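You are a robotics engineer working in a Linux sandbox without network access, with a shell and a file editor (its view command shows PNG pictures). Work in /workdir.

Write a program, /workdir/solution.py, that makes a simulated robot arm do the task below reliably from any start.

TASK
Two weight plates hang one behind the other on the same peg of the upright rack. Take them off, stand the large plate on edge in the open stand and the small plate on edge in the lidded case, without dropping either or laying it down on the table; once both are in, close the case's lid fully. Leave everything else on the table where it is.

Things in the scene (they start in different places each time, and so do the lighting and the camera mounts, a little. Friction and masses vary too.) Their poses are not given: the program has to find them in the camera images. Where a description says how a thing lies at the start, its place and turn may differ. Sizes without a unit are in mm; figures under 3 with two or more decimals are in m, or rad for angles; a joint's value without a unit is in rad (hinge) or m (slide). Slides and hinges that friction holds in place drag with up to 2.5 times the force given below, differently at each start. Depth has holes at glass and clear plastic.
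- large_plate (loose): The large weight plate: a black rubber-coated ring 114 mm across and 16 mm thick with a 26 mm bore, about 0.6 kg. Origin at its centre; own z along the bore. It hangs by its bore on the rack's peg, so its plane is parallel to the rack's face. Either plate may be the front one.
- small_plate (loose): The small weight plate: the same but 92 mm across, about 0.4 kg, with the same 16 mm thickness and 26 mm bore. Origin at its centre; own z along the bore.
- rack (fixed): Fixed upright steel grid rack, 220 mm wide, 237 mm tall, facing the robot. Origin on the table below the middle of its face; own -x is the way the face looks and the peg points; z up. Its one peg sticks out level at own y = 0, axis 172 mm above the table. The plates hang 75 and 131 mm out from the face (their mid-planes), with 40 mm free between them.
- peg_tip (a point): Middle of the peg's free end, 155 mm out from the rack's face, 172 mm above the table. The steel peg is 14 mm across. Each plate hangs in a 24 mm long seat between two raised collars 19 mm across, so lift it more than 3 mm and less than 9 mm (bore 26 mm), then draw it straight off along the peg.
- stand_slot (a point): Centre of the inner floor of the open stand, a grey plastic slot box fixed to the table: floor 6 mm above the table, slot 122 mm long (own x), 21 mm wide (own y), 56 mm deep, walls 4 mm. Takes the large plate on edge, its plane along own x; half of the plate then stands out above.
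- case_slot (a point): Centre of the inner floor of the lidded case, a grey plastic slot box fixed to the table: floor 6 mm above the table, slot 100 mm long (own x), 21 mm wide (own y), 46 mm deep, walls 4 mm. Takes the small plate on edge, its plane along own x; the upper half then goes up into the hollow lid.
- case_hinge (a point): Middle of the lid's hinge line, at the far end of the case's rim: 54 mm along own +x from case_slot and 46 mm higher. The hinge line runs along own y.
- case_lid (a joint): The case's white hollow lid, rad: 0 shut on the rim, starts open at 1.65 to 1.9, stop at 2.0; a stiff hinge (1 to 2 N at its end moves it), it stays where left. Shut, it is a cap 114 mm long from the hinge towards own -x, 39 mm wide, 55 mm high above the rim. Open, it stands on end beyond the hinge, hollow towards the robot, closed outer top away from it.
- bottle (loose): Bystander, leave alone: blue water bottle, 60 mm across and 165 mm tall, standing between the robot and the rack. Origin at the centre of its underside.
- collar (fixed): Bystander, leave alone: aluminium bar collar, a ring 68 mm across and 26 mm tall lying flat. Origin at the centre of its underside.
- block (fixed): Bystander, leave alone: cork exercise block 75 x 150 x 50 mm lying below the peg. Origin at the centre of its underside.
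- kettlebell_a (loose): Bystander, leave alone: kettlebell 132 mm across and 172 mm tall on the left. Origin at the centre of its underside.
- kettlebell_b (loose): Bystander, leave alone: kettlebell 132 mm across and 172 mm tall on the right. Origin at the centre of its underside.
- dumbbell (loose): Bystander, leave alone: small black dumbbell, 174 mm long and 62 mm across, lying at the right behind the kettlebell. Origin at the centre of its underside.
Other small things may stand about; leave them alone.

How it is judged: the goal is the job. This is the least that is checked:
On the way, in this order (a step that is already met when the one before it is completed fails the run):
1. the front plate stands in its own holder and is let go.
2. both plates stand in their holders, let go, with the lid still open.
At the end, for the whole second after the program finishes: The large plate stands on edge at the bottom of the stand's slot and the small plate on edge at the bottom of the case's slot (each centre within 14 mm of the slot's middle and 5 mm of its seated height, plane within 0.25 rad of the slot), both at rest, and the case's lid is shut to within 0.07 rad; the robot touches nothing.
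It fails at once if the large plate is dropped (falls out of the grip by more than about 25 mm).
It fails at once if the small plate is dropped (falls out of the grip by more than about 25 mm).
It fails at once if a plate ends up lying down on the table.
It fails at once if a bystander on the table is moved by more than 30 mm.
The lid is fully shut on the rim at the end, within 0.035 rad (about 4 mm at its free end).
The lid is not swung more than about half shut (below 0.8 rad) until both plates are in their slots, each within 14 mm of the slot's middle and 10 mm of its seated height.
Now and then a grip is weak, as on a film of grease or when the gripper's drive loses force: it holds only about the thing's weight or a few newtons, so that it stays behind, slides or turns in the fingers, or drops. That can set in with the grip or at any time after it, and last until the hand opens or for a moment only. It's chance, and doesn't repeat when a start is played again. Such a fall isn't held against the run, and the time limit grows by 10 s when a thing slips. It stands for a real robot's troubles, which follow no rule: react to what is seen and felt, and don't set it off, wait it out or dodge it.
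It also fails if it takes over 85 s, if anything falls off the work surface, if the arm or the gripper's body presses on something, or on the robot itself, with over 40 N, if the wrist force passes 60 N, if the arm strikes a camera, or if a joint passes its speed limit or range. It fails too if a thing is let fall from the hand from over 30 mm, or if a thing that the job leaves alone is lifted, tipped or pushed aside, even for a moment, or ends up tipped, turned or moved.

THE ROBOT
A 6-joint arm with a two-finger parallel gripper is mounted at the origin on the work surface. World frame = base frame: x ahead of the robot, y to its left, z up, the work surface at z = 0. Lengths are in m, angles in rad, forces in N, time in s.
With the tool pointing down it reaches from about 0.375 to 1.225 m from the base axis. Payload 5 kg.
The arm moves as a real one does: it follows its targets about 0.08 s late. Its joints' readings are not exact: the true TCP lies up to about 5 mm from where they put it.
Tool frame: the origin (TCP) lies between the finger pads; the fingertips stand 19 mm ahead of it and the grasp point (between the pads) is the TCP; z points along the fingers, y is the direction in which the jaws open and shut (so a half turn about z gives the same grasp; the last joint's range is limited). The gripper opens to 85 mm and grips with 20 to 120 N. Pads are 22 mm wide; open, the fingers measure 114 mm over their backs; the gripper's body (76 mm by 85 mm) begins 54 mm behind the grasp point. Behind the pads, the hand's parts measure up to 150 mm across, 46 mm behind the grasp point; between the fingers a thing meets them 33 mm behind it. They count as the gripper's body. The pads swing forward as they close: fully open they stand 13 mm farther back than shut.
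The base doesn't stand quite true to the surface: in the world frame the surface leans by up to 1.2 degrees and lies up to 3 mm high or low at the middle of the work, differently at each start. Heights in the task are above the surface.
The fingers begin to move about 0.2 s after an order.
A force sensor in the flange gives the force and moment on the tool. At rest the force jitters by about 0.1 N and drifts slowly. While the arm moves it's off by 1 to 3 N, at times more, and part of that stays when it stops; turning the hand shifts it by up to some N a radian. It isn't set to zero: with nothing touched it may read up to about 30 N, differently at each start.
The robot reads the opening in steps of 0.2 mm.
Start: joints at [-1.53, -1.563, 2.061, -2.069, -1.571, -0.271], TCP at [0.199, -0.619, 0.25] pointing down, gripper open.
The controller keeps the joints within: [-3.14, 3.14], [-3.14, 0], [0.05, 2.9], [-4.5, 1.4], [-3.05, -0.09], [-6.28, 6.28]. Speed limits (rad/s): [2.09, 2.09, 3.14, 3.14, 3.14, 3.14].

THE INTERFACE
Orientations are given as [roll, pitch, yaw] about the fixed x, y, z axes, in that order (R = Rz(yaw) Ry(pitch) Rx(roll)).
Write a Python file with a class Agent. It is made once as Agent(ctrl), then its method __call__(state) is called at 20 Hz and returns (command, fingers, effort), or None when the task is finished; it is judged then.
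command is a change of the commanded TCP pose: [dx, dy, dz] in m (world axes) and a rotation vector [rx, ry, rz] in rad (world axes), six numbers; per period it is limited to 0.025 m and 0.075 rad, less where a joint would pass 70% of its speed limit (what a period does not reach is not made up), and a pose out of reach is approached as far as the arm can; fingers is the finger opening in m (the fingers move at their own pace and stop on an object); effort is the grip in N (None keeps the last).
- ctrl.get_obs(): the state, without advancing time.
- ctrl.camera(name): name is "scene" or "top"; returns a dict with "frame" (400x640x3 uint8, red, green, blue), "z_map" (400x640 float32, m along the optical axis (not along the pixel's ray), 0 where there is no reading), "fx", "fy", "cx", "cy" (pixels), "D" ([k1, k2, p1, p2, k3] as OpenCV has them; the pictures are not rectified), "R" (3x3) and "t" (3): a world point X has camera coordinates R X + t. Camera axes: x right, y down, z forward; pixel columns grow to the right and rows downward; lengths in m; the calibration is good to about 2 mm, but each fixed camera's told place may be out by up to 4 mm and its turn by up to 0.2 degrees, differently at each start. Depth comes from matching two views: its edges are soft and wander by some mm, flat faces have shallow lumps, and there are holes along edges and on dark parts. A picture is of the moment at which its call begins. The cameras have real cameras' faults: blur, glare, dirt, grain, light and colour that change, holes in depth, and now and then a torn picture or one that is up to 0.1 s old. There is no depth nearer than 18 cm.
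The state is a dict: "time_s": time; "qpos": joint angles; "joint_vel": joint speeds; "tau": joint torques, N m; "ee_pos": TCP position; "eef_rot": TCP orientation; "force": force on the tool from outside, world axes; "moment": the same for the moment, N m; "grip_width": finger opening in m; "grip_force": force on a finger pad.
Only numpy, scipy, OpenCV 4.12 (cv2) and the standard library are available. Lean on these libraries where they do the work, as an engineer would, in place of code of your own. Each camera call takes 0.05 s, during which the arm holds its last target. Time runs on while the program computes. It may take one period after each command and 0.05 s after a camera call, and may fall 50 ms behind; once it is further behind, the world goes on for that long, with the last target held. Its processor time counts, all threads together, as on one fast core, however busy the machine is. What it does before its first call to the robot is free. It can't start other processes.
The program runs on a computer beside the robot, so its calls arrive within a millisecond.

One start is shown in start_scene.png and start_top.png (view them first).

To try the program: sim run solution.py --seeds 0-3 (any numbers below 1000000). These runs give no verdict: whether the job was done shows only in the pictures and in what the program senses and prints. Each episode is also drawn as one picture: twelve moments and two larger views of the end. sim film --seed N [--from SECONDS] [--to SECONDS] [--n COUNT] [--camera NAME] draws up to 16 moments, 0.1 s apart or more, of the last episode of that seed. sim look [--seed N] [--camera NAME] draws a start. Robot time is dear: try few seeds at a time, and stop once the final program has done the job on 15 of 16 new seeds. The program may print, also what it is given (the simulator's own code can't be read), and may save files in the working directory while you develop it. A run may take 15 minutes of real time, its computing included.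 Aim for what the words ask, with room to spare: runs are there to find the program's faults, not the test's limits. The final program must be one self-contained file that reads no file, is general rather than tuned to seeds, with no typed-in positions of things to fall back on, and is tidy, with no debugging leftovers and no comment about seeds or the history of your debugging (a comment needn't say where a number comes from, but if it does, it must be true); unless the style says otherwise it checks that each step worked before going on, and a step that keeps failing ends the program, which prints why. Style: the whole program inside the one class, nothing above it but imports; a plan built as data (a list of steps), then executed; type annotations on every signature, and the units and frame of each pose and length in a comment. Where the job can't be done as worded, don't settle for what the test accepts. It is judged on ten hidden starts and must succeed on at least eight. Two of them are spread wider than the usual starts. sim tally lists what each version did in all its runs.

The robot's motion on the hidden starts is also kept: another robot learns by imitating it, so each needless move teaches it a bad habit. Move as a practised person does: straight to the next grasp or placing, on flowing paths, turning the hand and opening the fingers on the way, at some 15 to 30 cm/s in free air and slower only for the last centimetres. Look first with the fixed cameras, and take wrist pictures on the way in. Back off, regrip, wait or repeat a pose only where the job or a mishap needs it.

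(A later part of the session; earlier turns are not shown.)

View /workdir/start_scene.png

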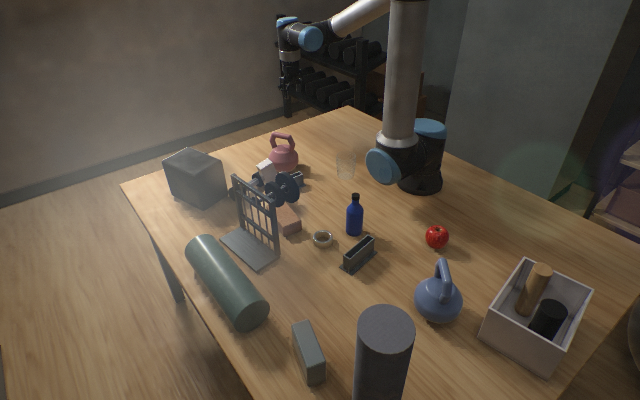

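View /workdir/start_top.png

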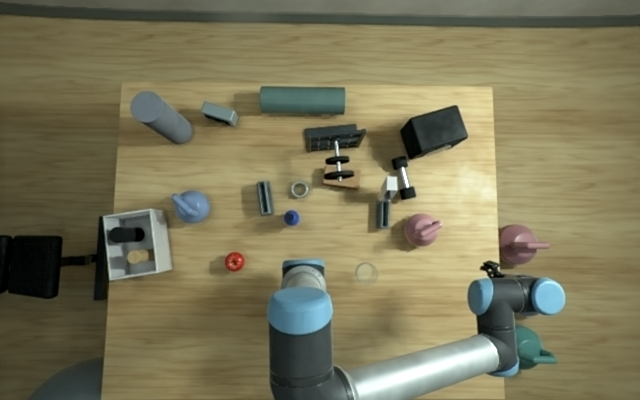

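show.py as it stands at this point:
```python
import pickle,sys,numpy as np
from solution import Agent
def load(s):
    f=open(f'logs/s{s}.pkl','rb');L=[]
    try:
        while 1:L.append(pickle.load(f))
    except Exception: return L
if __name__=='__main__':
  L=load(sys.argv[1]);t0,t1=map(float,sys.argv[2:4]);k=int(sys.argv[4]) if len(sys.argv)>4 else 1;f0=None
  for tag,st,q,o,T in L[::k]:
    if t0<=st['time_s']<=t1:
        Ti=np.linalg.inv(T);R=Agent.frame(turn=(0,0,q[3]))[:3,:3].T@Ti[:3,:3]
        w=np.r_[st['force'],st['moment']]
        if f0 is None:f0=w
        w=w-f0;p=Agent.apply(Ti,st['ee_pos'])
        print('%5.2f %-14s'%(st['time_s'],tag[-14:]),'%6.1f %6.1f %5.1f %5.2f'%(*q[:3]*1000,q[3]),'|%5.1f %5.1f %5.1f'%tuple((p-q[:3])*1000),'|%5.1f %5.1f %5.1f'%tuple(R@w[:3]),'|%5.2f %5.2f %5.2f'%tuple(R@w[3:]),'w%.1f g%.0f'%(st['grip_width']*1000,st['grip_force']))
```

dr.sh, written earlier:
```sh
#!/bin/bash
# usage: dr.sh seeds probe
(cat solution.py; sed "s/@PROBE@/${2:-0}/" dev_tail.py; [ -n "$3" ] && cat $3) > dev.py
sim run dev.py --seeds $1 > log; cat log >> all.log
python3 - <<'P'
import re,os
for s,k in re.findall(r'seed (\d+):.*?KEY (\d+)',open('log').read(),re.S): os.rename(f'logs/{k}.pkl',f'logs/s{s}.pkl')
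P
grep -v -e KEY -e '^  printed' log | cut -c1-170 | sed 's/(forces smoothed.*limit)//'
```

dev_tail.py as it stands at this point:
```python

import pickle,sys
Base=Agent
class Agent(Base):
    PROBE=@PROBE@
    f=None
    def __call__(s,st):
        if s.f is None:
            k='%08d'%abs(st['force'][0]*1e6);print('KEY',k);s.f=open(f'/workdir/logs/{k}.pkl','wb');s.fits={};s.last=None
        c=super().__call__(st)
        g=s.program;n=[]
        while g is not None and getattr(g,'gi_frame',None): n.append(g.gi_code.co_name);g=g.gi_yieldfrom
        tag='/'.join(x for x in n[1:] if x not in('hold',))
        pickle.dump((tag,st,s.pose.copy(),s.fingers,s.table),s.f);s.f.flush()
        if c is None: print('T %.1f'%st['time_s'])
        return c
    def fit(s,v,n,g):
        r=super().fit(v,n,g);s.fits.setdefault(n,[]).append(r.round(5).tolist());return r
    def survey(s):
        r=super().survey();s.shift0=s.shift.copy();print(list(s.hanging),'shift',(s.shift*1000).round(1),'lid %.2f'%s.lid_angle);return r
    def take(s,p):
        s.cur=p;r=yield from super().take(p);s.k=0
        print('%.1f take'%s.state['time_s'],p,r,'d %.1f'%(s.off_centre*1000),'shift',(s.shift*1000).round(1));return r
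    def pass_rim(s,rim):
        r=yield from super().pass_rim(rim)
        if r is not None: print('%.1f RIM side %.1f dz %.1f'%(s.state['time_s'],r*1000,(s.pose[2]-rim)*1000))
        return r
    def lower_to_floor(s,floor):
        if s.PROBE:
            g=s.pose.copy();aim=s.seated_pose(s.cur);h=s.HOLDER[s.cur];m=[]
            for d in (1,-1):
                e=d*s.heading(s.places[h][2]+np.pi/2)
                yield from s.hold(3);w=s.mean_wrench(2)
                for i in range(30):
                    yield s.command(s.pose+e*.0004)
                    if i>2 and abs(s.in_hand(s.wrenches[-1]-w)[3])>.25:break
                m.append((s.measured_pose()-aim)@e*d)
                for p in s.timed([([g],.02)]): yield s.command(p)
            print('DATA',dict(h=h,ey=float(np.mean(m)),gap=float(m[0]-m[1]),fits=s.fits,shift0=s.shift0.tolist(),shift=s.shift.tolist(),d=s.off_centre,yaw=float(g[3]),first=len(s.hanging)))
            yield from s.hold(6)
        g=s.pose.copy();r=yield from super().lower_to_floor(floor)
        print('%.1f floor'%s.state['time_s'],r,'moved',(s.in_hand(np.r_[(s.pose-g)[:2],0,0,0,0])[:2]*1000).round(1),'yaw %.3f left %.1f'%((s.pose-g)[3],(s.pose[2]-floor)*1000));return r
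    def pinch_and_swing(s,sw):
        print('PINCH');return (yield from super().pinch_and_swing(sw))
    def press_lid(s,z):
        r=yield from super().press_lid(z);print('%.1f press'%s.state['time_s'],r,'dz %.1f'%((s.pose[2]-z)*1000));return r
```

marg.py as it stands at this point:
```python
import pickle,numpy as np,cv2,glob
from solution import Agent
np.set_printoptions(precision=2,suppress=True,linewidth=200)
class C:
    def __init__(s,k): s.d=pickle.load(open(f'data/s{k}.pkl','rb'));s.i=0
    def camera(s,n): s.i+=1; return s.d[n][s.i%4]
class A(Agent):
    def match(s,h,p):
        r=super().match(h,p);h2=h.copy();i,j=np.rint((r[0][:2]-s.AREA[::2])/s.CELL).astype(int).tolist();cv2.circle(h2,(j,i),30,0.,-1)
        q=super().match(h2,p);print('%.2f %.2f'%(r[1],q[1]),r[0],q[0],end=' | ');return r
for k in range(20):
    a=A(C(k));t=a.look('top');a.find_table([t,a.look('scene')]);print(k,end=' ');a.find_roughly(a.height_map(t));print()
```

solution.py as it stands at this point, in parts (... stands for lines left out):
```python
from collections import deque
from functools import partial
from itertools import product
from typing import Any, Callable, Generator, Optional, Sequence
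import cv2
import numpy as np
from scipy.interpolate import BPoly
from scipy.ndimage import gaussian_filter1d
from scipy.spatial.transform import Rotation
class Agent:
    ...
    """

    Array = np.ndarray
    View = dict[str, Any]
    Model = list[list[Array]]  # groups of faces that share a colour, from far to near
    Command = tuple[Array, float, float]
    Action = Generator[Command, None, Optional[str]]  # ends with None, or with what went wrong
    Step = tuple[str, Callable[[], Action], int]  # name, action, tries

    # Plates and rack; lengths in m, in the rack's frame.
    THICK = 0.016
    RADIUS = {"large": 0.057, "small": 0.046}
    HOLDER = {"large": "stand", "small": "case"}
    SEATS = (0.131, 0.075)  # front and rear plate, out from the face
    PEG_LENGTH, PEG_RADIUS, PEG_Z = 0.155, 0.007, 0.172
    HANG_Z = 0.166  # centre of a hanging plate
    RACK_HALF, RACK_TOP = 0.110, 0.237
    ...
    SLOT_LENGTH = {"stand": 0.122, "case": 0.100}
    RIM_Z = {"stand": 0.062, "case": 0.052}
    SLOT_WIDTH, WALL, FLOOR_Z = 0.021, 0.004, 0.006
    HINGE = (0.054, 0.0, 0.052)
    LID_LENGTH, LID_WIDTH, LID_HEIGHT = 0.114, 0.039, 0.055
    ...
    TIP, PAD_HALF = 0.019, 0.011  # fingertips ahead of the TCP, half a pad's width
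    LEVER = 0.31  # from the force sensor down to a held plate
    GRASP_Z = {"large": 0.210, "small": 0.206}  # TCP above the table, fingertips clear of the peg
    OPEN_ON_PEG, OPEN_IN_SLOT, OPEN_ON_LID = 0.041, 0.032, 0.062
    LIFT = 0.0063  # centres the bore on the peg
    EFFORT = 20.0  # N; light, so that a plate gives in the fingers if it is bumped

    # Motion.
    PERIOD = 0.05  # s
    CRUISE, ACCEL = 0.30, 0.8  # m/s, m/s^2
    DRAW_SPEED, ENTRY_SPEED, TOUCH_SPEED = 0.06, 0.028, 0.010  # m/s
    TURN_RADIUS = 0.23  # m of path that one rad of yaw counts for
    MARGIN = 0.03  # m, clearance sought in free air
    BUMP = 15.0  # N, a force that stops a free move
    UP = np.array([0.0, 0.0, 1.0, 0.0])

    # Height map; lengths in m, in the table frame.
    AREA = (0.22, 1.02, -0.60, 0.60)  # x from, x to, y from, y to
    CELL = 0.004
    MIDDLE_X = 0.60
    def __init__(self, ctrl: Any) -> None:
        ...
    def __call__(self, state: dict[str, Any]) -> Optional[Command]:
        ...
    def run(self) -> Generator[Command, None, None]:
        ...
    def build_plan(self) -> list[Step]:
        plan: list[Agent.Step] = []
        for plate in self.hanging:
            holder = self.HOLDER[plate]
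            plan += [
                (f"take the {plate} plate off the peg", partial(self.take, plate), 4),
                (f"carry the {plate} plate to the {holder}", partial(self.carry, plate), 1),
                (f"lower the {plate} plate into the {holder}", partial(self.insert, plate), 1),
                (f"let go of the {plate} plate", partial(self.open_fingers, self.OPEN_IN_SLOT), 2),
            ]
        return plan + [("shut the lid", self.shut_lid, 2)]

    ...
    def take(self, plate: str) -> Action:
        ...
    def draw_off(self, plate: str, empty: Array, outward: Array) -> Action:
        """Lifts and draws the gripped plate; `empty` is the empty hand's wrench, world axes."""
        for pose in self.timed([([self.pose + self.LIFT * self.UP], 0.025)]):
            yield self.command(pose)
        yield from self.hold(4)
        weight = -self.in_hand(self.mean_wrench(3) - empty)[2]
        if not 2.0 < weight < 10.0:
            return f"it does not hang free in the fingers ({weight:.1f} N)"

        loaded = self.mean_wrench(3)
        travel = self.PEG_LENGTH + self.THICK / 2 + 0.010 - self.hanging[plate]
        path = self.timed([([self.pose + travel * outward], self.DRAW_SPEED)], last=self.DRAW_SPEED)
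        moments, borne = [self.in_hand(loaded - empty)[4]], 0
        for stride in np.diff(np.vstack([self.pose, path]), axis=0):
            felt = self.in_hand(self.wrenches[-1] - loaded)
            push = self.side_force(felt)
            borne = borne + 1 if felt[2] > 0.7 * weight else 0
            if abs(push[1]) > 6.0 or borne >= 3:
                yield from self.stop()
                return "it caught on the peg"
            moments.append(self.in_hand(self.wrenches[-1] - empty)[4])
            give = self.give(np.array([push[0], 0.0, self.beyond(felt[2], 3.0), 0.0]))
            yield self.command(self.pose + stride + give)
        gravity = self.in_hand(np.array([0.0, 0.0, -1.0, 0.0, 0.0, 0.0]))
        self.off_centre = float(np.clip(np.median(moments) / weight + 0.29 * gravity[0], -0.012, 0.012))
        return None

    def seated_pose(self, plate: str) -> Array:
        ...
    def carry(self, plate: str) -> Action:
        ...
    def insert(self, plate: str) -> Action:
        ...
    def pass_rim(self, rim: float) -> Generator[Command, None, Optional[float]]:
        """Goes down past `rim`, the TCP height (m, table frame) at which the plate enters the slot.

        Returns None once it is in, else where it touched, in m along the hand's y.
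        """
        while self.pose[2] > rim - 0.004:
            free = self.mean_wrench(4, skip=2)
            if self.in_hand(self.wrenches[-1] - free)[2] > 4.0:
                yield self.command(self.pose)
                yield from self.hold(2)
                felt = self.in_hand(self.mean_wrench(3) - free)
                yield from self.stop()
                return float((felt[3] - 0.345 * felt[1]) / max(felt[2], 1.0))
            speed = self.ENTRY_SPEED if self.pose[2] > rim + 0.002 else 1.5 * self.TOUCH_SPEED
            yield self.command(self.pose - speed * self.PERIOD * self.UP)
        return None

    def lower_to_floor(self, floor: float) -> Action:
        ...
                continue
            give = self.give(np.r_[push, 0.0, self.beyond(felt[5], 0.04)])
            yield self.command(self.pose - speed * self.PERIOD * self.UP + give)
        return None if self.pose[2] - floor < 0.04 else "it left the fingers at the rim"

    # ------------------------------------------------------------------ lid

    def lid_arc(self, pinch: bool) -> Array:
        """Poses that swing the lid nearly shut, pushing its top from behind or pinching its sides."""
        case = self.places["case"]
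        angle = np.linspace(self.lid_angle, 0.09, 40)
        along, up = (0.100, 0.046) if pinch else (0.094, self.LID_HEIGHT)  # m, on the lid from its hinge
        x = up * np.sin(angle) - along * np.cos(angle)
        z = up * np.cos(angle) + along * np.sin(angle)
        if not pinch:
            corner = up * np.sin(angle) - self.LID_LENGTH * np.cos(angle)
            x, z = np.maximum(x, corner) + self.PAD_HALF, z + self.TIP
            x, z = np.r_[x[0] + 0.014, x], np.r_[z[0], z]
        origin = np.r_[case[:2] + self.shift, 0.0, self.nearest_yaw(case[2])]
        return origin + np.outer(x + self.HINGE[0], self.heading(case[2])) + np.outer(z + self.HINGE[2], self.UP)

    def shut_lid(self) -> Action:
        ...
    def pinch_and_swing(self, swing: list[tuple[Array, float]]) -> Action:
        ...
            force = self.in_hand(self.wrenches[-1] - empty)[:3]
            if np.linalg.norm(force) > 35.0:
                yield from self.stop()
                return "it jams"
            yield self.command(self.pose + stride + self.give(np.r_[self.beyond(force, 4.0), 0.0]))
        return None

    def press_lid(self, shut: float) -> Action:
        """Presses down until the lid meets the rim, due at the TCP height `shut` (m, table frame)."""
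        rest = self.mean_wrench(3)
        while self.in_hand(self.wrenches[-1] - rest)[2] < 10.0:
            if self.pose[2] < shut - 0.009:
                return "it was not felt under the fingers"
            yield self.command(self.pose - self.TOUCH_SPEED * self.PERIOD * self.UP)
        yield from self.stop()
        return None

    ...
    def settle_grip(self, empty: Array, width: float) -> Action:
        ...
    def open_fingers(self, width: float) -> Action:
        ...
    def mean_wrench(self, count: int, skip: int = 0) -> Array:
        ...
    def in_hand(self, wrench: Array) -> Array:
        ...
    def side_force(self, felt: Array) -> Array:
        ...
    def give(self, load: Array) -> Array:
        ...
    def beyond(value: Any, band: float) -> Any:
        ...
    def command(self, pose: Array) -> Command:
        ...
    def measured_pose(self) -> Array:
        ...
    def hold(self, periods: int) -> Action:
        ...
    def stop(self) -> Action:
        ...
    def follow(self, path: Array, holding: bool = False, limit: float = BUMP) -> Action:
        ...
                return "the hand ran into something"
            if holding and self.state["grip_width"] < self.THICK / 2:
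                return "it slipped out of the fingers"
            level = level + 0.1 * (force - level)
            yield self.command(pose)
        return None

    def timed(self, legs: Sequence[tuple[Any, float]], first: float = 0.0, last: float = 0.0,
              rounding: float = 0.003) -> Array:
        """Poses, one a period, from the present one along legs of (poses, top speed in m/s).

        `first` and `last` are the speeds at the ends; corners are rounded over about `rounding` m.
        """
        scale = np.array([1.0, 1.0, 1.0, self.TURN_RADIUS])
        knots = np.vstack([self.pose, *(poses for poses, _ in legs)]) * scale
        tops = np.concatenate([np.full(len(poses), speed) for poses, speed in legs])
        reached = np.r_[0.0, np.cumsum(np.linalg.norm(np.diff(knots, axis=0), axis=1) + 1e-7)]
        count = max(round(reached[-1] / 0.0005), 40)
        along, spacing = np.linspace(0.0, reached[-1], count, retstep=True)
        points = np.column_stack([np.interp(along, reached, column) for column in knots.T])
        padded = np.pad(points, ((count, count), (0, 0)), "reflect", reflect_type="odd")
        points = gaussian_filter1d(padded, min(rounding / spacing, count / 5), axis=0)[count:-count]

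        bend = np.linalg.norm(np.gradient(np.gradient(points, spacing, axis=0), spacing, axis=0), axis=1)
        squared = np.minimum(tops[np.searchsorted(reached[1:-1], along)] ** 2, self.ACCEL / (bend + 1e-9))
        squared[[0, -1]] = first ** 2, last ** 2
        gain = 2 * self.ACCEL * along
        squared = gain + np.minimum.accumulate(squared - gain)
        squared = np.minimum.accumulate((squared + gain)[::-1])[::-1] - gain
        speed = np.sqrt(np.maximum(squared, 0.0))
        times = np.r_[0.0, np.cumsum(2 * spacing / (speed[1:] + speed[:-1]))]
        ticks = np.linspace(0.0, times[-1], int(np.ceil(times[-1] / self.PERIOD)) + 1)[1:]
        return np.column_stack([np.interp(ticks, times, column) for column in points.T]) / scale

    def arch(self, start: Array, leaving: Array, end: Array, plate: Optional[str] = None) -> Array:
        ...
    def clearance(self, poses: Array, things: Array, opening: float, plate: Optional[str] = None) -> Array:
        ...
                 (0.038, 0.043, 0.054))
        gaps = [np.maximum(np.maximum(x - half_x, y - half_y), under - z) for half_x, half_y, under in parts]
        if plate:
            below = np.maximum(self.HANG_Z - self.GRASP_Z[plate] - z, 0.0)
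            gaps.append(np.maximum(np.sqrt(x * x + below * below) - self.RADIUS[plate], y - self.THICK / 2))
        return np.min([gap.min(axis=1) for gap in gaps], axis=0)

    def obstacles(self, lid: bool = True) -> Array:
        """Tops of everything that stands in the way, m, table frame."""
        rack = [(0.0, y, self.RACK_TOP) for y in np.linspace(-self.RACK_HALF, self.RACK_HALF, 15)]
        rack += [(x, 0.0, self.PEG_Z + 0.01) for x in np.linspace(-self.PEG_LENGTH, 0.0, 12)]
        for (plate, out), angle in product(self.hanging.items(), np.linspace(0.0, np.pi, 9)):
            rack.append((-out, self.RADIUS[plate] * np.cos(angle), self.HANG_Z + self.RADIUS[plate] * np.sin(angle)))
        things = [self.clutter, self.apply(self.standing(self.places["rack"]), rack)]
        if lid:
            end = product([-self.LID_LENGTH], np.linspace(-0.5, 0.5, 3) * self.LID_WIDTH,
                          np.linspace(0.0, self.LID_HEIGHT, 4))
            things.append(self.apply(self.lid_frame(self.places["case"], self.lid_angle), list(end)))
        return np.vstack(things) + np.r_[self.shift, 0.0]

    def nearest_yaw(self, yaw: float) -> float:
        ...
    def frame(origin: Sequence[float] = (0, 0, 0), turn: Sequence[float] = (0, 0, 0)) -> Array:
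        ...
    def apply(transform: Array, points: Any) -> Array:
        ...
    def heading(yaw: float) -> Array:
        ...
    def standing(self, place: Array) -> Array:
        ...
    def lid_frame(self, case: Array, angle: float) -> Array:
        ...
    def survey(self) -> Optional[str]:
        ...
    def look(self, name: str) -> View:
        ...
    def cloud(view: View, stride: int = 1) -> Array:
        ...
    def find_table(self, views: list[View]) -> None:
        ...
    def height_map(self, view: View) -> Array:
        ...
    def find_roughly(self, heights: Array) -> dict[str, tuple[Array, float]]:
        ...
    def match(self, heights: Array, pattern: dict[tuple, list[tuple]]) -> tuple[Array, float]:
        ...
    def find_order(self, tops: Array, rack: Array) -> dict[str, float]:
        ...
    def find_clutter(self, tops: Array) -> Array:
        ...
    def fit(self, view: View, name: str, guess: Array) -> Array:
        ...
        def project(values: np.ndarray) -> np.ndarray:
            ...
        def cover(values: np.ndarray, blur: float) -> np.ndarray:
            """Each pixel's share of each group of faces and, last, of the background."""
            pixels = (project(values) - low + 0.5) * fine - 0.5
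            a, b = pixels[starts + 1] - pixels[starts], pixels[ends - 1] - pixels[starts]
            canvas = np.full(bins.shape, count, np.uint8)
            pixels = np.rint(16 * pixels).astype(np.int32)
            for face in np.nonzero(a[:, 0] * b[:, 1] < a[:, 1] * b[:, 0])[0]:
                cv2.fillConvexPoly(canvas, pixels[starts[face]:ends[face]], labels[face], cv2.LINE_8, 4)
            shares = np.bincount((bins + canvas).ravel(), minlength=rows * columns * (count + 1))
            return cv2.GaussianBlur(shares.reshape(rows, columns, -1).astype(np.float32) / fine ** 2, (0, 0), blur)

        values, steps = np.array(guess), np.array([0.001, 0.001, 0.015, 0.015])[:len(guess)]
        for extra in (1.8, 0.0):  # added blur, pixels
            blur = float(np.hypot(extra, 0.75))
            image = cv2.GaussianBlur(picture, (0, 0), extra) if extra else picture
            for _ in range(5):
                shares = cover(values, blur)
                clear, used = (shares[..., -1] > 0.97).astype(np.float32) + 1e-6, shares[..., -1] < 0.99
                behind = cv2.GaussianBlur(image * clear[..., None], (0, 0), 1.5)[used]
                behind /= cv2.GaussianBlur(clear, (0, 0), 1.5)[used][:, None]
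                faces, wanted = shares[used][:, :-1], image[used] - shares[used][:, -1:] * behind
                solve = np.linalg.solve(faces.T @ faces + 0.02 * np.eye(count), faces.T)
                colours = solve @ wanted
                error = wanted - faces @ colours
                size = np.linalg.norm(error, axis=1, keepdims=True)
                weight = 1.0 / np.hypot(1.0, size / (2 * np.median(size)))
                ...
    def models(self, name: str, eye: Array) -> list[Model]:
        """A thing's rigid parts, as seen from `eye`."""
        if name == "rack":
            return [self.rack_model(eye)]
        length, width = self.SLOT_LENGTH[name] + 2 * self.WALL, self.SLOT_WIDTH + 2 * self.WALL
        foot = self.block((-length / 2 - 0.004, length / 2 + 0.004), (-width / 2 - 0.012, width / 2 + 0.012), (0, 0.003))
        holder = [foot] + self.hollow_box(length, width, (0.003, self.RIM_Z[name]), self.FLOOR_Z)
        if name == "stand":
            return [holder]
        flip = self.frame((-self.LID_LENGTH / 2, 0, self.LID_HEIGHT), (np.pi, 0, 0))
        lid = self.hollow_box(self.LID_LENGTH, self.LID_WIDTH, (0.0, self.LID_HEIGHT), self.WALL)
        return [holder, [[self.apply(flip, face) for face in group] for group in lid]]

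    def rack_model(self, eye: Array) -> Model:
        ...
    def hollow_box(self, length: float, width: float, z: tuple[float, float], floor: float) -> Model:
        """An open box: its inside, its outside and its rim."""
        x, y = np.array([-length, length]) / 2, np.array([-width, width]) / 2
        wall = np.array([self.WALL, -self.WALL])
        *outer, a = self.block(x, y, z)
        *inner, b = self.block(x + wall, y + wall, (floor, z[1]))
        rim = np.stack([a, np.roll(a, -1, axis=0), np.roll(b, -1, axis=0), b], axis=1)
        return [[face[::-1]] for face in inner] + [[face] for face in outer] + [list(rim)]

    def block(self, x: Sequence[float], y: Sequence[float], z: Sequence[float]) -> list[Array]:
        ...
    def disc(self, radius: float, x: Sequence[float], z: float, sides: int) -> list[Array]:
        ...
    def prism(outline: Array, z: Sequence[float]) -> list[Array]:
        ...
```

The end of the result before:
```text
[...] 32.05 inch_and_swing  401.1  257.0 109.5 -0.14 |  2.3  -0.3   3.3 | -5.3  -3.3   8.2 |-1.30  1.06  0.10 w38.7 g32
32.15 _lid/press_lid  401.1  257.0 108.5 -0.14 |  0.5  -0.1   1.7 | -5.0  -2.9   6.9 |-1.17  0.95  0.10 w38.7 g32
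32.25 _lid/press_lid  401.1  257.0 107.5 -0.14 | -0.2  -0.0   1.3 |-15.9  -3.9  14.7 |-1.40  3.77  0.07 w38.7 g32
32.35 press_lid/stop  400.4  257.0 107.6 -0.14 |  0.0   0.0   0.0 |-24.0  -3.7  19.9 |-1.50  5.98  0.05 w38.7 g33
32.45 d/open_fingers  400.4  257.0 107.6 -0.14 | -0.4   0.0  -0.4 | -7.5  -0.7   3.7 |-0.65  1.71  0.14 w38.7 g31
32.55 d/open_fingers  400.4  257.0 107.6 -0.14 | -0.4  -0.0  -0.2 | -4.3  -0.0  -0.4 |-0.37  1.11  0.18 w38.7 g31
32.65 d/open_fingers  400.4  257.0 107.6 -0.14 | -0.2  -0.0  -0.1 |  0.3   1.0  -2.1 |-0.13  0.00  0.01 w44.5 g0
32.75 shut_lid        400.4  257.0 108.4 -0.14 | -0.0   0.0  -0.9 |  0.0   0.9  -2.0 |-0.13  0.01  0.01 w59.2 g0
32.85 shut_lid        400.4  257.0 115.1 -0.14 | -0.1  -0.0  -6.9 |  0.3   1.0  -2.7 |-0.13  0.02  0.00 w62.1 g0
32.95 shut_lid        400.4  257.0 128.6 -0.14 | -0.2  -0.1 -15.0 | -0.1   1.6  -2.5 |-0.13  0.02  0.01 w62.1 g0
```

```bash
cd /workdir; cp log log_a; python3 - <<'E'
s=open('solution.py').read()
s=s.replace('''        gravity = self.in_hand(np.array([0.0, 0.0, -1.0, 0.0, 0.0, 0.0]))
        self.off_centre = float(np.clip(np.median(moments) / weight + 0.29 * gravity[0], -0.012, 0.012))
''','''        self.off_centre = float(np.clip(np.median(moments) / weight, -0.012, 0.012))
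''')
s=s.replace('''        return plan + [("shut the lid", self.shut_lid, 2)]
''','''        things = self.obstacles(plates=False, lid=False)
        room = self.clearance(self.push_arc(), things, 0.0).min()
        if room < min(0.010, self.clearance(self.pinch_arc(), things, self.OPEN_ON_LID).min()):
            plan.append(("pull the lid out of its corner", self.pull_lid, 2))
        return plan + [("shut the lid", self.shut_lid, 3)]
''')
a=s.index("    def lid_arc");b=s.index("    def press_lid")
s=s[:a]+'''    def lid_poses(self, x: Array, z: Array) -> Array:
        """Poses over the case's middle line, at x and z (m) from the hinge in the case's axes."""
        case = self.places["case"]
        origin = np.r_[case[:2] + self.shift, 0.0, self.nearest_yaw(case[2])]
        return origin + np.outer(x + self.HINGE[0], self.heading(case[2])) + np.outer(z + self.HINGE[2], self.UP)

    @staticmethod
    def lid_point(along: float, up: float, angles: Array) -> tuple[Array, Array]:
        """x and z (m, case's axes, from the hinge) of a point of the lid as it swings."""
        return up * np.sin(angles) - along * np.cos(angles), up * np.cos(angles) + along * np.sin(angles)

    def push_arc(self) -> Array:
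        """Poses in which the shut fingers push on the lid's top, from behind it to nearly shut."""
        angles = np.linspace(self.lid_angle + 0.14, 0.09, 40)
        x, z = self.lid_point(0.094, self.LID_HEIGHT, angles)
        overhang, _ = self.lid_point(self.LID_LENGTH, self.LID_HEIGHT, angles)
        return self.lid_poses(np.maximum(x, overhang) + self.PAD_HALF, z + self.TIP)

    def pinch_arc(self) -> Array:
        """Poses that lead the lid by its free end to about half shut."""
        return self.lid_poses(*self.lid_point(0.102, 0.040, np.linspace(self.lid_angle, 0.8, 20)))

    def go_over(self, pose: Array, fingers: float) -> Generator[Command, None, list[Leg]]:
        """Rises clear and sets the fingers (m); returns the legs that lead on, down to `pose`."""
        for waypoint in self.timed([([self.pose + 0.035 * self.UP], self.RISE_SPEED)], last=self.RISE_SPEED):
            yield self.command(waypoint)
        self.fingers = fingers
        return [(self.arch(self.pose, self.UP, pose + 0.03 * self.UP), self.CRUISE), ([pose], 0.12)]

    def pull_lid(self) -> Action:
        """Where the hand has no room behind the lid, pinches its sides and swings it forward."""
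        arc = self.pinch_arc()
        legs = yield from self.go_over(arc[0], self.OPEN_ON_LID)
        if fault := (yield from self.follow(self.timed(legs, first=self.RISE_SPEED))):
            return fault
        self.fingers = 0.0
        yield from self.hold(5)
        empty = self.mean_wrench(3)
        fault = yield from self.settle_grip(empty, self.LID_WIDTH)
        if not fault:
            self.shift += (self.pose - arc[0])[:2]
            for stride in np.diff(np.vstack([self.pose, self.timed([(self.pinch_arc(), 0.1)])]), axis=0):
                force = self.in_hand(self.wrenches[-1] - empty)[:3]
                yield self.command(self.pose + stride + self.give(np.r_[self.beyond(force, 4.0), 0.0]))
            self.lid_angle = 0.9
        yield from self.open_fingers(self.OPEN_ON_LID)
        return fault

    def shut_lid(self) -> Action:
        """Pushes the lid over, presses it onto the rim and lifts the hand away."""
        arc = self.push_arc()
        legs = yield from self.go_over(arc[0], 0.0)
        path = self.timed(legs + [(arc[:-2], 0.14), (arc[-2:], 0.05)], first=self.RISE_SPEED, last=self.TOUCH_SPEED)
        fault = yield from self.follow(path, limit=22.0)
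        fault = fault or (yield from self.press_lid(self.HINGE[2] + self.LID_HEIGHT + self.TIP))
        if not fault:
            for pose in self.timed([([self.pose + 0.06 * self.UP], 0.2)]):
                yield self.command(pose)
        return fault

'''+s[b:]
s=s.replace('''    Step = tuple''','''    Leg = tuple[Any, float]  # poses to pass through, top speed in m/s
    Step = tuple''')
s=s.replace("legs: Sequence[tuple[Any, float]]","legs: Sequence[Leg]").replace("along legs of (poses, top speed in m/s).","along `legs`.")
s=s.replace("DRAW_SPEED, ENTRY_SPEED, TOUCH_SPEED = 0.06,","RISE_SPEED, DRAW_SPEED, ENTRY_SPEED, TOUCH_SPEED = 0.15, 0.06,")
s=s.replace("def obstacles(self, lid: bool = True)","def obstacles(self, plates: bool = True, lid: bool = True)").replace("product(self.hanging.items(), np.lin","product(self.hanging.items() if plates else (), np.lin")
s=s.replace('''            free = self.mean_wrench(4, skip=2)
            if self.in_hand(self.wrenches[-1] - free)[2] > 4.0:
                yield self.command(self.pose)
                yield from self.hold(2)
                felt = self.in_hand(self.mean_wrench(3) - free)
                yield from self.stop()
                return float((felt[3] - 0.345 * felt[1]) / max(felt[2], 1.0))
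''','''            if self.in_hand(self.wrenches[-1] - self.mean_wrench(4, skip=2))[2] > 4.0:
                free = self.mean_wrench(8, skip=2)
                yield from self.stop()
                felt = self.in_hand(self.mean_wrench(2) - free)
                return float((felt[3] - 0.35 * felt[1]) / max(felt[2], 1.0))
''')
open('solution.py','w').write(s)
s=open('dev_tail.py').read()
s=s.replace('''pinch_and_swing(s,sw):
        print('PINCH');return (yield from super().pinch_and_swing(sw))''','''pull_lid(s):
        print('PINCH');return (yield from super().pull_lid())''').replace("first=len(s.hanging))","first=len(s.hanging),n=s.table[:3,2].tolist())")
open('dev_tail.py','w').write(s)
E
./dr.sh 5-12 1 | grep -v DATA; cp log log_b
```

```text
seed 5: ran (33.07 s, 0.68 s of it while the program computed)
  peaks : {'wrist_N': 27.63, 'joint_speed': 0.43}
    ['small', 'large'] shift [ 0.8 -2.7] lid 1.69
    6.1 take small None d -7.7 shift [4.5 4. ]
    9.1 RIM side -11.7 dz -0.3
    13.0 floor None moved [0. 0.] yaw 0.000 left -0.0
    18.9 take large None d 3.7 shift [1.9 1.2]
    25.2 floor None moved [ 0.1 -0.4] yaw 0.001 left -1.1
    31.2 press None dz -1.6
    Both plates are in their holders and the lid is shut.
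    T 31.8
seed 6: ran (33.31 s, 0.66 s of it while the program computed)
  peaks : {'wrist_N': 24.68, 'joint_speed': 0.45}
    ['small', 'large'] shift [ 2.3 -0. ] lid 1.78
    6.2 take small None d -3.3 shift [1.4 3.2]
    12.5 floor None moved [-0.1  0.2] yaw 0.000 left -0.1
    18.5 take large None d -1.6 shift [1.3 4.8]
    21.7 RIM side 16.7 dz -1.1
    25.6 floor None moved [-0.5  0. ] yaw 0.000 left -0.3
    31.4 press None dz -0.9
    Both plates are in their holders and the lid is shut.
    T 32.0
seed 7: ran (31.72 s, 0.72 s of it while the program computed)
  peaks : {'wrist_N': 31.99, 'joint_speed': 0.45}
    ['large', 'small'] shift [-4.2 -0.1] lid 1.89
    6.6 take large None d -0.4 shift [-3.8  0.2]
    9.6 RIM side 3.6 dz -0.9
    13.5 floor None moved [ 0.4 -0.3] yaw 0.000 left -0.2
    19.0 take small None d -1.1 shift [-3.3  1.2]
    24.9 floor None moved [ 0. -0.] yaw 0.000 left -0.5
    29.8 press None dz 0.5
    Both plates are in their holders and the lid is shut.
    T 30.4
seed 8: ran (32.67 s, 0.72 s of it while the program computed)
  peaks : {'wrist_N': 24.26, 'joint_speed': 0.43}
    ['small', 'large'] shift [2.9 1.3] lid 1.84
    6.3 take small None d -6.4 shift [1.6 7.5]
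    12.2 floor None moved [-0.2  0.1] yaw 0.000 left -0.2
    17.8 take large None d -0.5 shift [1.1 7.9]
    20.5 RIM side 8.2 dz -0.9
    24.5 floor None moved [-0.1 -0. ] yaw 0.000 left -0.4
    30.8 press None dz -3.0
    Both plates are in their holders and the lid is shut.
    T 31.4
seed 9: ran (33.71 s, 0.66 s of it while the program computed)
  peaks : {'wrist_N': 53.3, 'joint_speed': 0.31}
    ['small', 'large'] shift [-1.6  1.7] lid 1.82
    6.6 take small None d 1.1 shift [-5.9  0.8]
    12.9 floor None moved [-1.1 -0.2] yaw 0.000 left 0.6
    18.7 take large None d -0.4 shift [-5.8  1.2]
    25.4 floor None moved [ 0.1 -0.3] yaw 0.000 left -0.1
    31.8 press None dz -3.5
    Both plates are in their holders and the lid is shut.
    T 32.4
seed 10: ran (33.93 s, 0.72 s of it while the program computed)
  peaks : {'wrist_N': 28.06, 'joint_speed': 0.43}
    ['small', 'large'] shift [0.6 1.8] lid 1.85
    6.7 take small None d -0.8 shift [0.4 2.6]
    13.3 floor None moved [ 0.2 -0.2] yaw 0.000 left 1.1
    19.5 take large None d 0.5 shift [-0.5  2.3]
    22.0 RIM side -17.2 dz -1.2
    26.1 floor None moved [ 0.4 -0.1] yaw 0.000 left -0.8
    32.0 press None dz 0.1
    Both plates are in their holders and the lid is shut.
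    T 32.6
seed 11: ran (32.43 s, 0.73 s of it while the program computed)
  peaks : {'wrist_N': 22.91, 'joint_speed': 0.47}
    ['small', 'large'] shift [1.8 0. ] lid 1.66
    6.2 take small None d -1.9 shift [1.6 1.9]
    12.7 floor None moved [-0.2  0.3] yaw 0.000 left -1.2
    18.6 take large None d -0.3 shift [1.5 2.2]
    25.1 floor None moved [-0.3  0.1] yaw 0.000 left -1.6
    30.5 press None dz -4.5
    Both plates are in their holders and the lid is shut.
    T 31.1
seed 12: ran (34.9 s, 0.65 s of it while the program computed)
  peaks : {'wrist_N': 37.81, 'joint_speed': 0.42}
    ['large', 'small'] shift [ 0.2 -1.1] lid 1.70
    6.5 take large None d 0.6 shift [-0.3 -1.9]
    13.3 floor None moved [-0.1  0.3] yaw 0.000 left 0.1
    19.4 take small None d 0.1 shift [-0.8 -2.3]
    25.4 floor None moved [-0.2 -0.1] yaw 0.000 left -0.1
    PINCH
    33.0 press None dz 0.6
    Both plates are in their holders and the lid is shut.
    T 33.6
seed 5 drawn, picture: /workdir/pics/film_35_5.png
seed 6 drawn, picture: /workdir/pics/film_35_6.png
seed 7 drawn, picture: /workdir/pics/film_35_7.png
seed 8 drawn, picture: /workdir/pics/film_35_8.png
seed 9 drawn, picture: /workdir/pics/film_35_9.png
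seed 10 drawn, picture: /workdir/pics/film_35_10.png
seed 11 drawn, picture: /workdir/pics/film_35_11.png
seed 12 drawn, picture: /workdir/pics/film_35_12.png
8 run
```

```bash
cd /workdir; cat > reg.py <<'E'
import re,ast,numpy as np,sys
np.set_printoptions(precision=2,suppress=True,linewidth=200)
SY={0:.0127,1:.0002,2:.0156,3:.003}
R=[]
for f in sys.argv[1:]:
  for blk in re.split(r'\nseed ','\n'+open(f).read()):
    for l in re.findall(r'DATA (.*)',blk):
        D=ast.literal_eval(l);s=int(blk.split()[0].strip(':'));F={k:np.array(v) for k,v in D['fits'].items()};h=D['h']
        t,sc=F[h];ey=np.array([-np.sin(t[2]),np.cos(t[2])])
        E=D['ey']+np.array(D['shift'])@ey   # truth relative to top estimate
        sh=np.array(D['shift'])
        if 'n' not in D: sh=sh+(0,.29*SY[s])
        R.append((s,h=='case',t[1]*1000,E*1000,sh@ey*1000,(sc-t)[:2]@ey*1000,(F['rack'][1]-F['rack'][0])[:2]@ey*1000,np.array(D['shift0'])@ey*1000,np.cos(D['yaw']),(sc-t)[2]*1000,D['first']))
R=np.array(R);print('seed case y E peg sc_h sc_rack shift0 cos dyaw first');print(np.c_[R,R[:,3]-R[:,4]])
E=R[:,3];y=R[:,2]/270;one=np.ones(len(R))
sch=np.where(abs(R[:,5]-R[:,7]/.4)<5,R[:,5],R[:,7]/.4)
for n,X in dict(none=[one],y=[one,y],cam=[one,y,R[:,7]],peg=[one,y,R[:,4]],both=[one,y,R[:,4],R[:,7]],all=[one,y,R[:,4],sch,R[:,6]],flip=[one,y,R[:,4],sch,R[:,6],R[:,8]]).items():
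    X=np.array(X).T;w=np.linalg.lstsq(X,E,rcond=None)[0];r=E-X@w;print(n,w,'sd %.2f max %.2f'%(np.sqrt((r**2).sum()/(len(r)-len(w))),abs(r).max()))
E
python3 reg.py log_a log_b; python3 show.py 9 4.5 6.0
```

View /workdir/pics/film_35_12.png

```text
seed case y E peg sc_h sc_rack shift0 cos dyaw first
[[   0.      1.   -344.86    3.24    1.5    -5.33   -1.48   -1.56   -1.      3.76    1.      1.74]
 [   0.      0.    233.57   -1.93    0.24   -7.13   -4.32   -2.82    0.99  -16.9     0.     -2.17]
 [   1.      1.    256.4    -3.34   -4.59   -4.9    -4.25   -1.69    0.99   11.      1.      1.25]
 [   1.      0.   -294.46   -0.7    -4.33   -2.85   -3.06   -1.2     0.96    4.84    0.      3.63]
 [   2.      1.   -207.23    4.43    2.54    9.2     9.41    3.76   -0.98   28.69    1.      1.89]
 [   2.      0.    209.49   -0.5     2.86    3.98    7.33    2.93    0.98   14.24    0.     -3.36]
 [   3.      1.   -132.84    4.82    3.85    1.29    4.3     0.74   -1.     15.41    1.      0.97]
 [   3.      0.    216.62    2.93    3.38    1.81    4.25    0.73   -0.99   18.12    0.     -0.46]
 [   5.      1.    238.95   -0.75    5.19   -5.58   -5.9    -2.36   -0.95    8.12    1.     -5.94]
 [   5.      0.   -291.91    2.79    0.82  -10.42   -7.1    -2.84   -0.98 -118.08    0.      1.96]
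 [   6.      1.   -278.45    4.      2.9    -1.62    2.93   -0.44    0.98   25.44    1.      1.1 ]
 [   6.      0.    237.92    1.33    4.49   -1.58    2.9    -0.45    0.98    4.16    0.     -3.16]
 [   7.      0.   -229.88    4.09    0.19   -1.26   -0.15   -0.06   -1.     27.87    1.      3.9 ]
 [   7.      1.    242.71    0.95    1.38    1.41    0.5     0.2    -1.      4.51    0.     -0.44]
 [   8.      1.   -256.64    8.84    7.71    5.33    5.72    1.98    0.97   13.76    1.      1.13]
 [   8.      0.    195.52    2.82    7.93    2.68    5.72    1.98    0.97    8.63    0.     -5.11]
 [   9.      1.    215.69    1.01    0.09    3.15    3.73    1.49    0.99   12.94    1.      0.93]
 [   9.      0.   -325.24    1.89    1.31    8.89    4.33    1.73   -1.     17.4     0.      0.58]
 [  10.      1.   -295.87    1.      2.65    4.31    6.4     1.79   -1.      2.26    1.     -1.64]
 [  10.      0.    200.65   -2.14    2.37    2.42    5.86    1.59   -0.98   14.97    0.     -4.51]
 [  11.      1.   -177.45    1.59    1.72   -2.63    0.86   -0.19    0.99   28.45    1.     -0.12]
 [  11.      0.    126.63    1.58    2.1    -0.37    1.11   -0.1     1.     17.14    0.     -0.52]
 [  12.      0.   -335.4     0.79   -1.96    7.81   -2.79   -1.1     1.     80.62    1.      2.75]
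 [  12.      1.    274.46   -2.91   -2.39   -3.05   -2.78   -1.07    0.99    0.95    0.     -0.52]]
none [1.49] sd 2.78 max 7.34
y [ 1.36 -1.64] sd 2.37 max 5.92
cam [ 1.29 -1.6   0.55] sd 2.20 max 4.93
peg [ 0.35 -1.77  0.57] sd 1.57 max 2.80
both [ 0.4  -1.75  0.54  0.14] sd 1.59 max 2.98
all [ 0.41 -1.74  0.54  0.05  0.  ] sd 1.63 max 2.97
flip [ 0.4  -1.77  0.55  0.06 -0.01  0.12] sd 1.67 max 2.87
 4.51 ke/take/follow  566.4   21.3 209.9 -1.62 | -0.0  -0.0   9.4 |  0.0   0.0   0.0 | 0.00  0.00  0.00 w41.1 g0
 4.56 ke/take/follow  566.4   21.3 207.0 -1.62 |  0.0  -0.0   8.4 |  0.1   0.2   0.9 |-0.00 -0.00 -0.00 w41.1 g0
 4.61 ke/take/follow  566.4   21.3 206.0 -1.62 | -0.0  -0.0   5.5 |  0.4   0.2  -0.0 | 0.00 -0.01  0.00 w41.1 g0
 4.66 take/take       566.4   21.3 206.0 -1.62 | -0.1   0.0   2.3 |  0.8   0.3  -1.0 |-0.01 -0.01  0.00 w41.1 g0
 4.71 take/take       566.4   21.3 206.0 -1.62 | -0.2   0.0   0.4 |  0.8   0.6  -0.6 |-0.02 -0.00 -0.01 w41.1 g0
 4.76 take/take       566.4   21.3 206.0 -1.62 | -0.2   0.0  -0.2 |  1.3   0.4  -0.1 |-0.01 -0.00  0.00 w41.1 g0
 4.81 take/take       566.4   21.3 206.0 -1.62 | -0.1   0.0  -0.2 |  0.9   0.4   0.0 |-0.00 -0.01 -0.00 w41.1 g0
 4.86 take/take       566.4   21.3 206.0 -1.62 | -0.0   0.0  -0.1 |  0.9   0.3   0.0 |-0.01  0.00  0.00 w41.1 g0
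 4.91 ke/settle_grip  566.4   21.3 206.0 -1.62 | -0.0  -0.0  -0.0 |  0.6   0.3   0.1 | 0.00 -0.00  0.00 w35.0 g0
 4.96 ke/settle_grip  566.0   21.3 206.0 -1.62 |  0.3  -0.0  -0.0 |  0.5  -7.1   8.6 |-2.30  0.09 -0.01 w27.8 g4
 5.01 ke/settle_grip  565.0   21.3 206.0 -1.62 |  1.0  -0.1   0.3 | -2.5 -35.7  41.6 |-10.80  0.94 -0.08 w21.7 g20
 5.06 ke/settle_grip  564.0   21.4 206.0 -1.62 |  1.7  -0.1   0.7 | -2.7 -35.6  43.6 |-10.82  0.96 -0.07 w18.9 g21
 5.11 ke/settle_grip  563.0   21.4 206.0 -1.62 |  2.1  -0.1   0.9 | -1.3 -21.5  28.4 |-6.56  0.54 -0.05 w17.4 g20
 5.16 ke/settle_grip  562.6   21.5 206.0 -1.62 |  2.0  -0.1   1.0 | -0.6 -10.3  20.8 |-3.12  0.47 -0.02 w16.8 g19
 5.21 ke/settle_grip  562.2   21.5 206.0 -1.62 |  1.6  -0.1   0.9 | -0.0  -7.7  13.6 |-2.36  0.21 -0.01 w16.3 g19
 5.26 ke/settle_grip  562.2   21.5 206.0 -1.62 |  1.0  -0.1   0.8 |  0.8  -4.2   8.9 |-1.35  0.03 -0.01 w16.0 g19
 5.31 /take/draw_off  562.2   21.5 206.8 -1.62 |  0.6  -0.1   0.0 |  0.2  -1.1  10.2 |-0.38  0.13 -0.00 w15.9 g19
 5.36 /take/draw_off  562.2   21.5 208.0 -1.62 |  0.6  -0.1  -1.1 |  0.3   0.5   7.9 | 0.03  0.09  0.00 w15.9 g19
 5.41 /take/draw_off  562.2   21.5 209.2 -1.62 |  0.4  -0.1  -2.0 |  1.3   1.6   0.8 | 0.26 -0.11  0.00 w15.7 g19
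 5.46 /take/draw_off  562.2   21.5 210.3 -1.62 |  0.1  -0.0  -2.6 |  1.1   0.6  -4.6 |-0.07 -0.01 -0.00 w15.6 g20
 5.51 /take/draw_off  562.2   21.5 211.5 -1.62 | -0.2   0.1  -3.1 |  0.6  -0.2  -4.6 |-0.04  0.00 -0.01 w15.6 g20
 5.56 /take/draw_off  562.2   21.5 212.3 -1.62 | -0.3   0.1  -2.8 |  0.9   0.4  -4.9 |-0.01  0.01 -0.00 w15.6 g20
 5.61 /take/draw_off  562.2   21.5 212.3 -1.62 | -0.3   0.1  -1.7 |  0.7   0.3  -4.6 | 0.00  0.00  0.01 w15.6 g20
 5.66 /take/draw_off  562.2   21.5 212.3 -1.62 | -0.3   0.1  -0.7 |  0.9  -0.2  -4.1 |-0.00  0.00  0.00 w15.6 g20
 5.71 /take/draw_off  562.2   21.5 212.3 -1.62 | -0.2   0.1  -0.4 |  1.1   0.4  -4.4 | 0.01 -0.01 -0.00 w15.6 g20
 5.76 /take/draw_off  562.2   21.5 212.3 -1.62 | -0.2   0.1  -0.3 |  0.7   0.3  -4.6 |-0.01 -0.01 -0.00 w15.6 g20
 5.81 /take/draw_off  561.2   21.5 212.3 -1.62 |  0.7   0.0  -0.4 |  0.7   0.2  -4.7 |-0.01  0.00  0.00 w15.6 g20
 5.86 /take/draw_off  558.6   21.7 212.3 -1.62 |  3.3  -0.1  -0.4 |  0.7   0.9  -4.9 | 0.09 -0.00 -0.00 w15.6 g20
 5.91 /take/draw_off  555.6   21.8 212.3 -1.62 |  5.5  -0.3  -0.4 |  0.7   1.3  -4.9 | 0.22  0.00  0.00 w15.6 g20
 5.96 /take/draw_off  552.7   22.0 212.3 -1.62 |  6.5  -0.3  -0.3 |  0.6   1.3  -4.9 | 0.11 -0.01  0.00 w15.6 g20
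```

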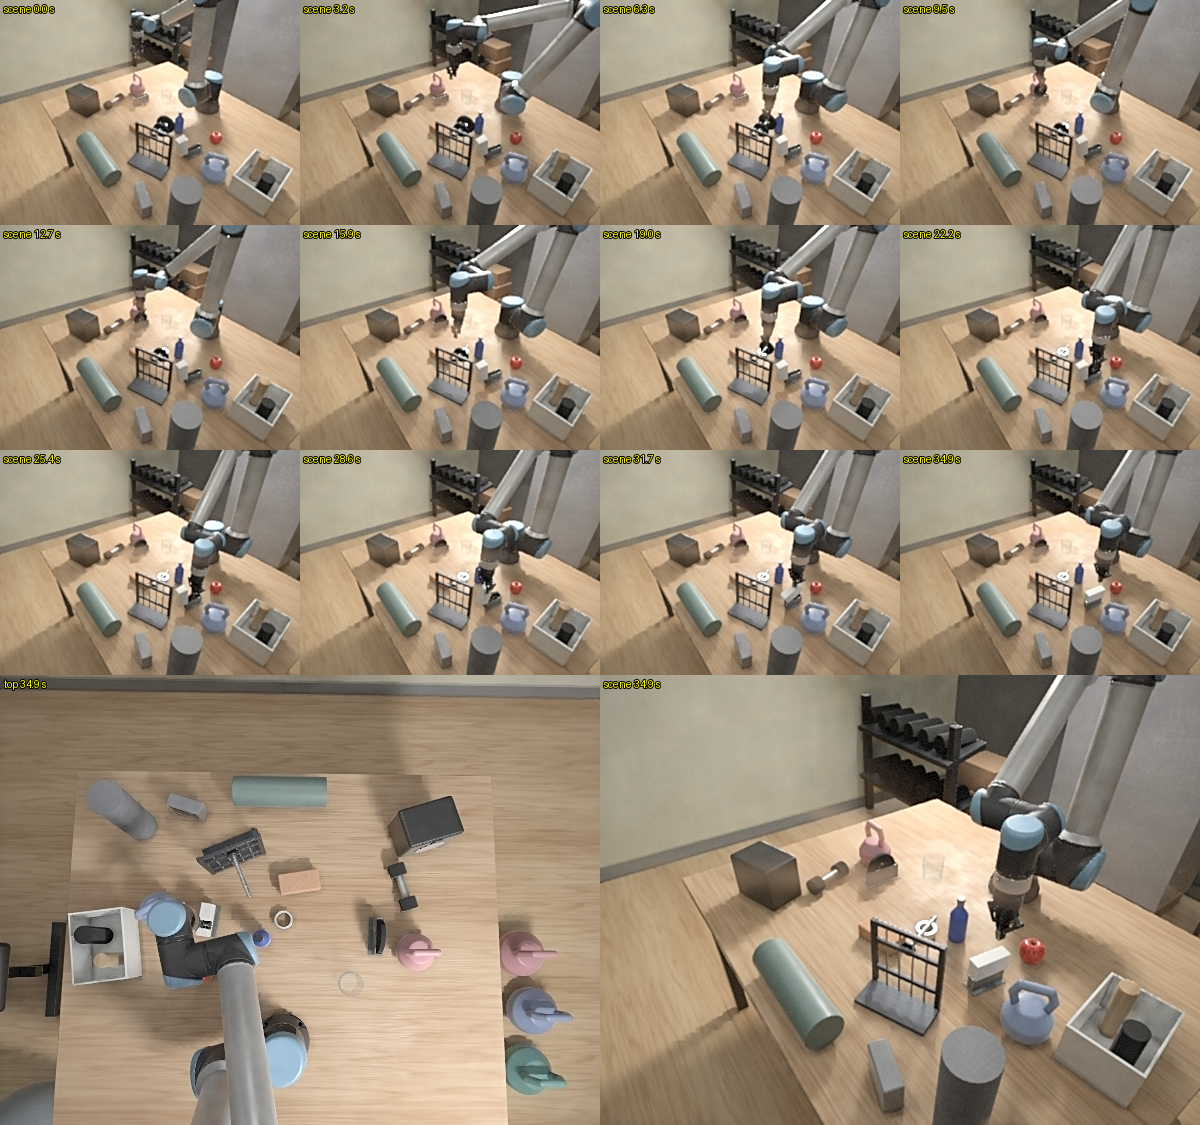

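```bash
cd /workdir; cat > bias.py <<'E'
import re,ast,numpy as np,pickle,cv2
np.set_printoptions(precision=1,suppress=True,linewidth=220)
src=open('solution.py').read()
SY={0:.0127,1:.0002,2:.0156,3:.003}
D=[]
for f in ('log_a','log_b'):
  for blk in re.split(r'\nseed ','\n'+open(f).read()):
    for l in re.findall(r'DATA (.*)',blk):
        d=ast.literal_eval(l);d['s']=int(blk.split()[0].strip(':'));d['sh']=np.array(d['shift'])+(0,.29*SY.get(d['s'],0));D.append(d)
class C:
    def __init__(s,k): s.d=pickle.load(open(f'data/s{k}.pkl','rb'));s.i=0
    def camera(s,n): s.i+=1; return s.d[n][s.i%4]
from solution import Agent
V={}
for s in {d['s'] for d in D}:
    a=Agent(C(s));t=a.look('top');a.find_table([t,a.look('scene')]);V[s]=(t,a.table)
def ev(name,*subs,gamma=1):
    s=src
    for x,y in subs: assert x in s,x; s=s.replace(x,y)
    g={};exec(s,g);r=[]
    for d in D:
        a=g['Agent'](None);v,a.table=V[d['s']];v=dict(v);v['frame']=128*(v['frame']/128)**gamma
        t=np.array(d['fits'][d['h']][0]);ey=np.array([-np.sin(t[2]),np.cos(t[2])]);p=a.fit(v,d['h'],t)
        E=d['ey']+np.array(d['shift'])@ey+(t-p)[:2]@ey
        r.append((d['h']=='case',np.sign(t[1]),E*1000,d['sh']@ey*1000,(p-t)[2]*1000))
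    r=np.array(r);e=r[:,2]-.7*r[:,3];o=f'{name:22}'
    for k in(0,1):
        m=r[:,0]==k;b=(e*r[:,1])[m].mean();o+=' | inward %5.2f sd %.2f dyaw %.1f'%(-b,(e[m]-b*r[m,1]).std(),r[m,4].mean())
    print(o,'rms %.2f'%np.sqrt((e**2).mean()),flush=True)
if __name__=='__main__':
  ev('base')
  for g in(.6,1.5,2.2):ev(f'gamma{g}',gamma=g)
  for b in(.55,.9,1.1):ev(f'blur{b}',('extra, 0.75',f'extra, {b}'))
  for f in(.008,.010,.014,.016):ev(f'fl{f}',('2 - 0.012, width / 2 + 0.012',f'2 - {f}, width / 2 + {f}'))
  ev('l2',('(2 * np.median','(200 * np.median'))
  ev('rob',('(2 * np.median','(.7 * np.median'))
  ev('bg',('(0, 0), 1.5','(0, 0), 3.0'))
  ev('oneinner',('[[face[::-1]] for face in inner]','[[face[::-1] for face in inner]]'))
  ev('ridge',('0.02 * np.eye','0.0002 * np.eye'))
E
OPENBLAS_NUM_THREADS=1 python3 bias.py
```

```text
base                   | inward  1.79 sd 1.36 dyaw 2.2 | inward  1.44 sd 1.52 dyaw 1.1 rms 2.19
gamma0.6               | inward  1.99 sd 1.46 dyaw 1.5 | inward  1.29 sd 1.56 dyaw -1.3 rms 2.26
gamma1.5               | inward  1.30 sd 1.71 dyaw 5.1 | inward  1.51 sd 1.58 dyaw 1.6 rms 2.20
gamma2.2               | inward  0.69 sd 1.99 dyaw 10.6 | inward  1.50 sd 1.67 dyaw 0.8 rms 2.24
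blur0.55               | inward  1.32 sd 1.75 dyaw 4.3 | inward  1.32 sd 1.52 dyaw 1.0 rms 2.13
blur0.9                | inward  1.82 sd 1.62 dyaw 3.3 | inward  1.49 sd 1.49 dyaw 0.1 rms 2.30
blur1.1                | inward  1.91 sd 2.13 dyaw 3.8 | inward  1.59 sd 1.48 dyaw -1.8 rms 2.60
fl0.008                | inward  1.05 sd 2.16 dyaw 0.9 | inward  2.17 sd 1.60 dyaw 8.4 rms 2.70
fl0.01                 | inward  1.51 sd 1.80 dyaw 1.0 | inward  1.87 sd 1.56 dyaw 5.5 rms 2.48
fl0.014                | inward  1.36 sd 2.10 dyaw 6.3 | inward  0.59 sd 1.70 dyaw -6.9 rms 2.35
fl0.016                | inward  0.67 sd 1.99 dyaw 7.9 | inward -0.60 sd 2.07 dyaw -19.0 rms 3.14
l2                     | inward  0.45 sd 3.58 dyaw 18.0 | inward  1.65 sd 1.50 dyaw 3.1 rms 3.27
rob                    | inward  1.97 sd 1.21 dyaw 1.2 | inward  1.35 sd 1.50 dyaw 0.3 rms 2.20
bg                     | inward  0.79 sd 2.71 dyaw 7.8 | inward  1.14 sd 1.67 dyaw -2.2 rms 2.61
oneinner               | inward  0.63 sd 1.21 dyaw 6.2 | inward  0.80 sd 1.78 dyaw 5.4 rms 1.92
ridge                  | inward  1.73 sd 1.48 dyaw 2.6 | inward  1.51 sd 1.53 dyaw 1.4 rms 2.23
```

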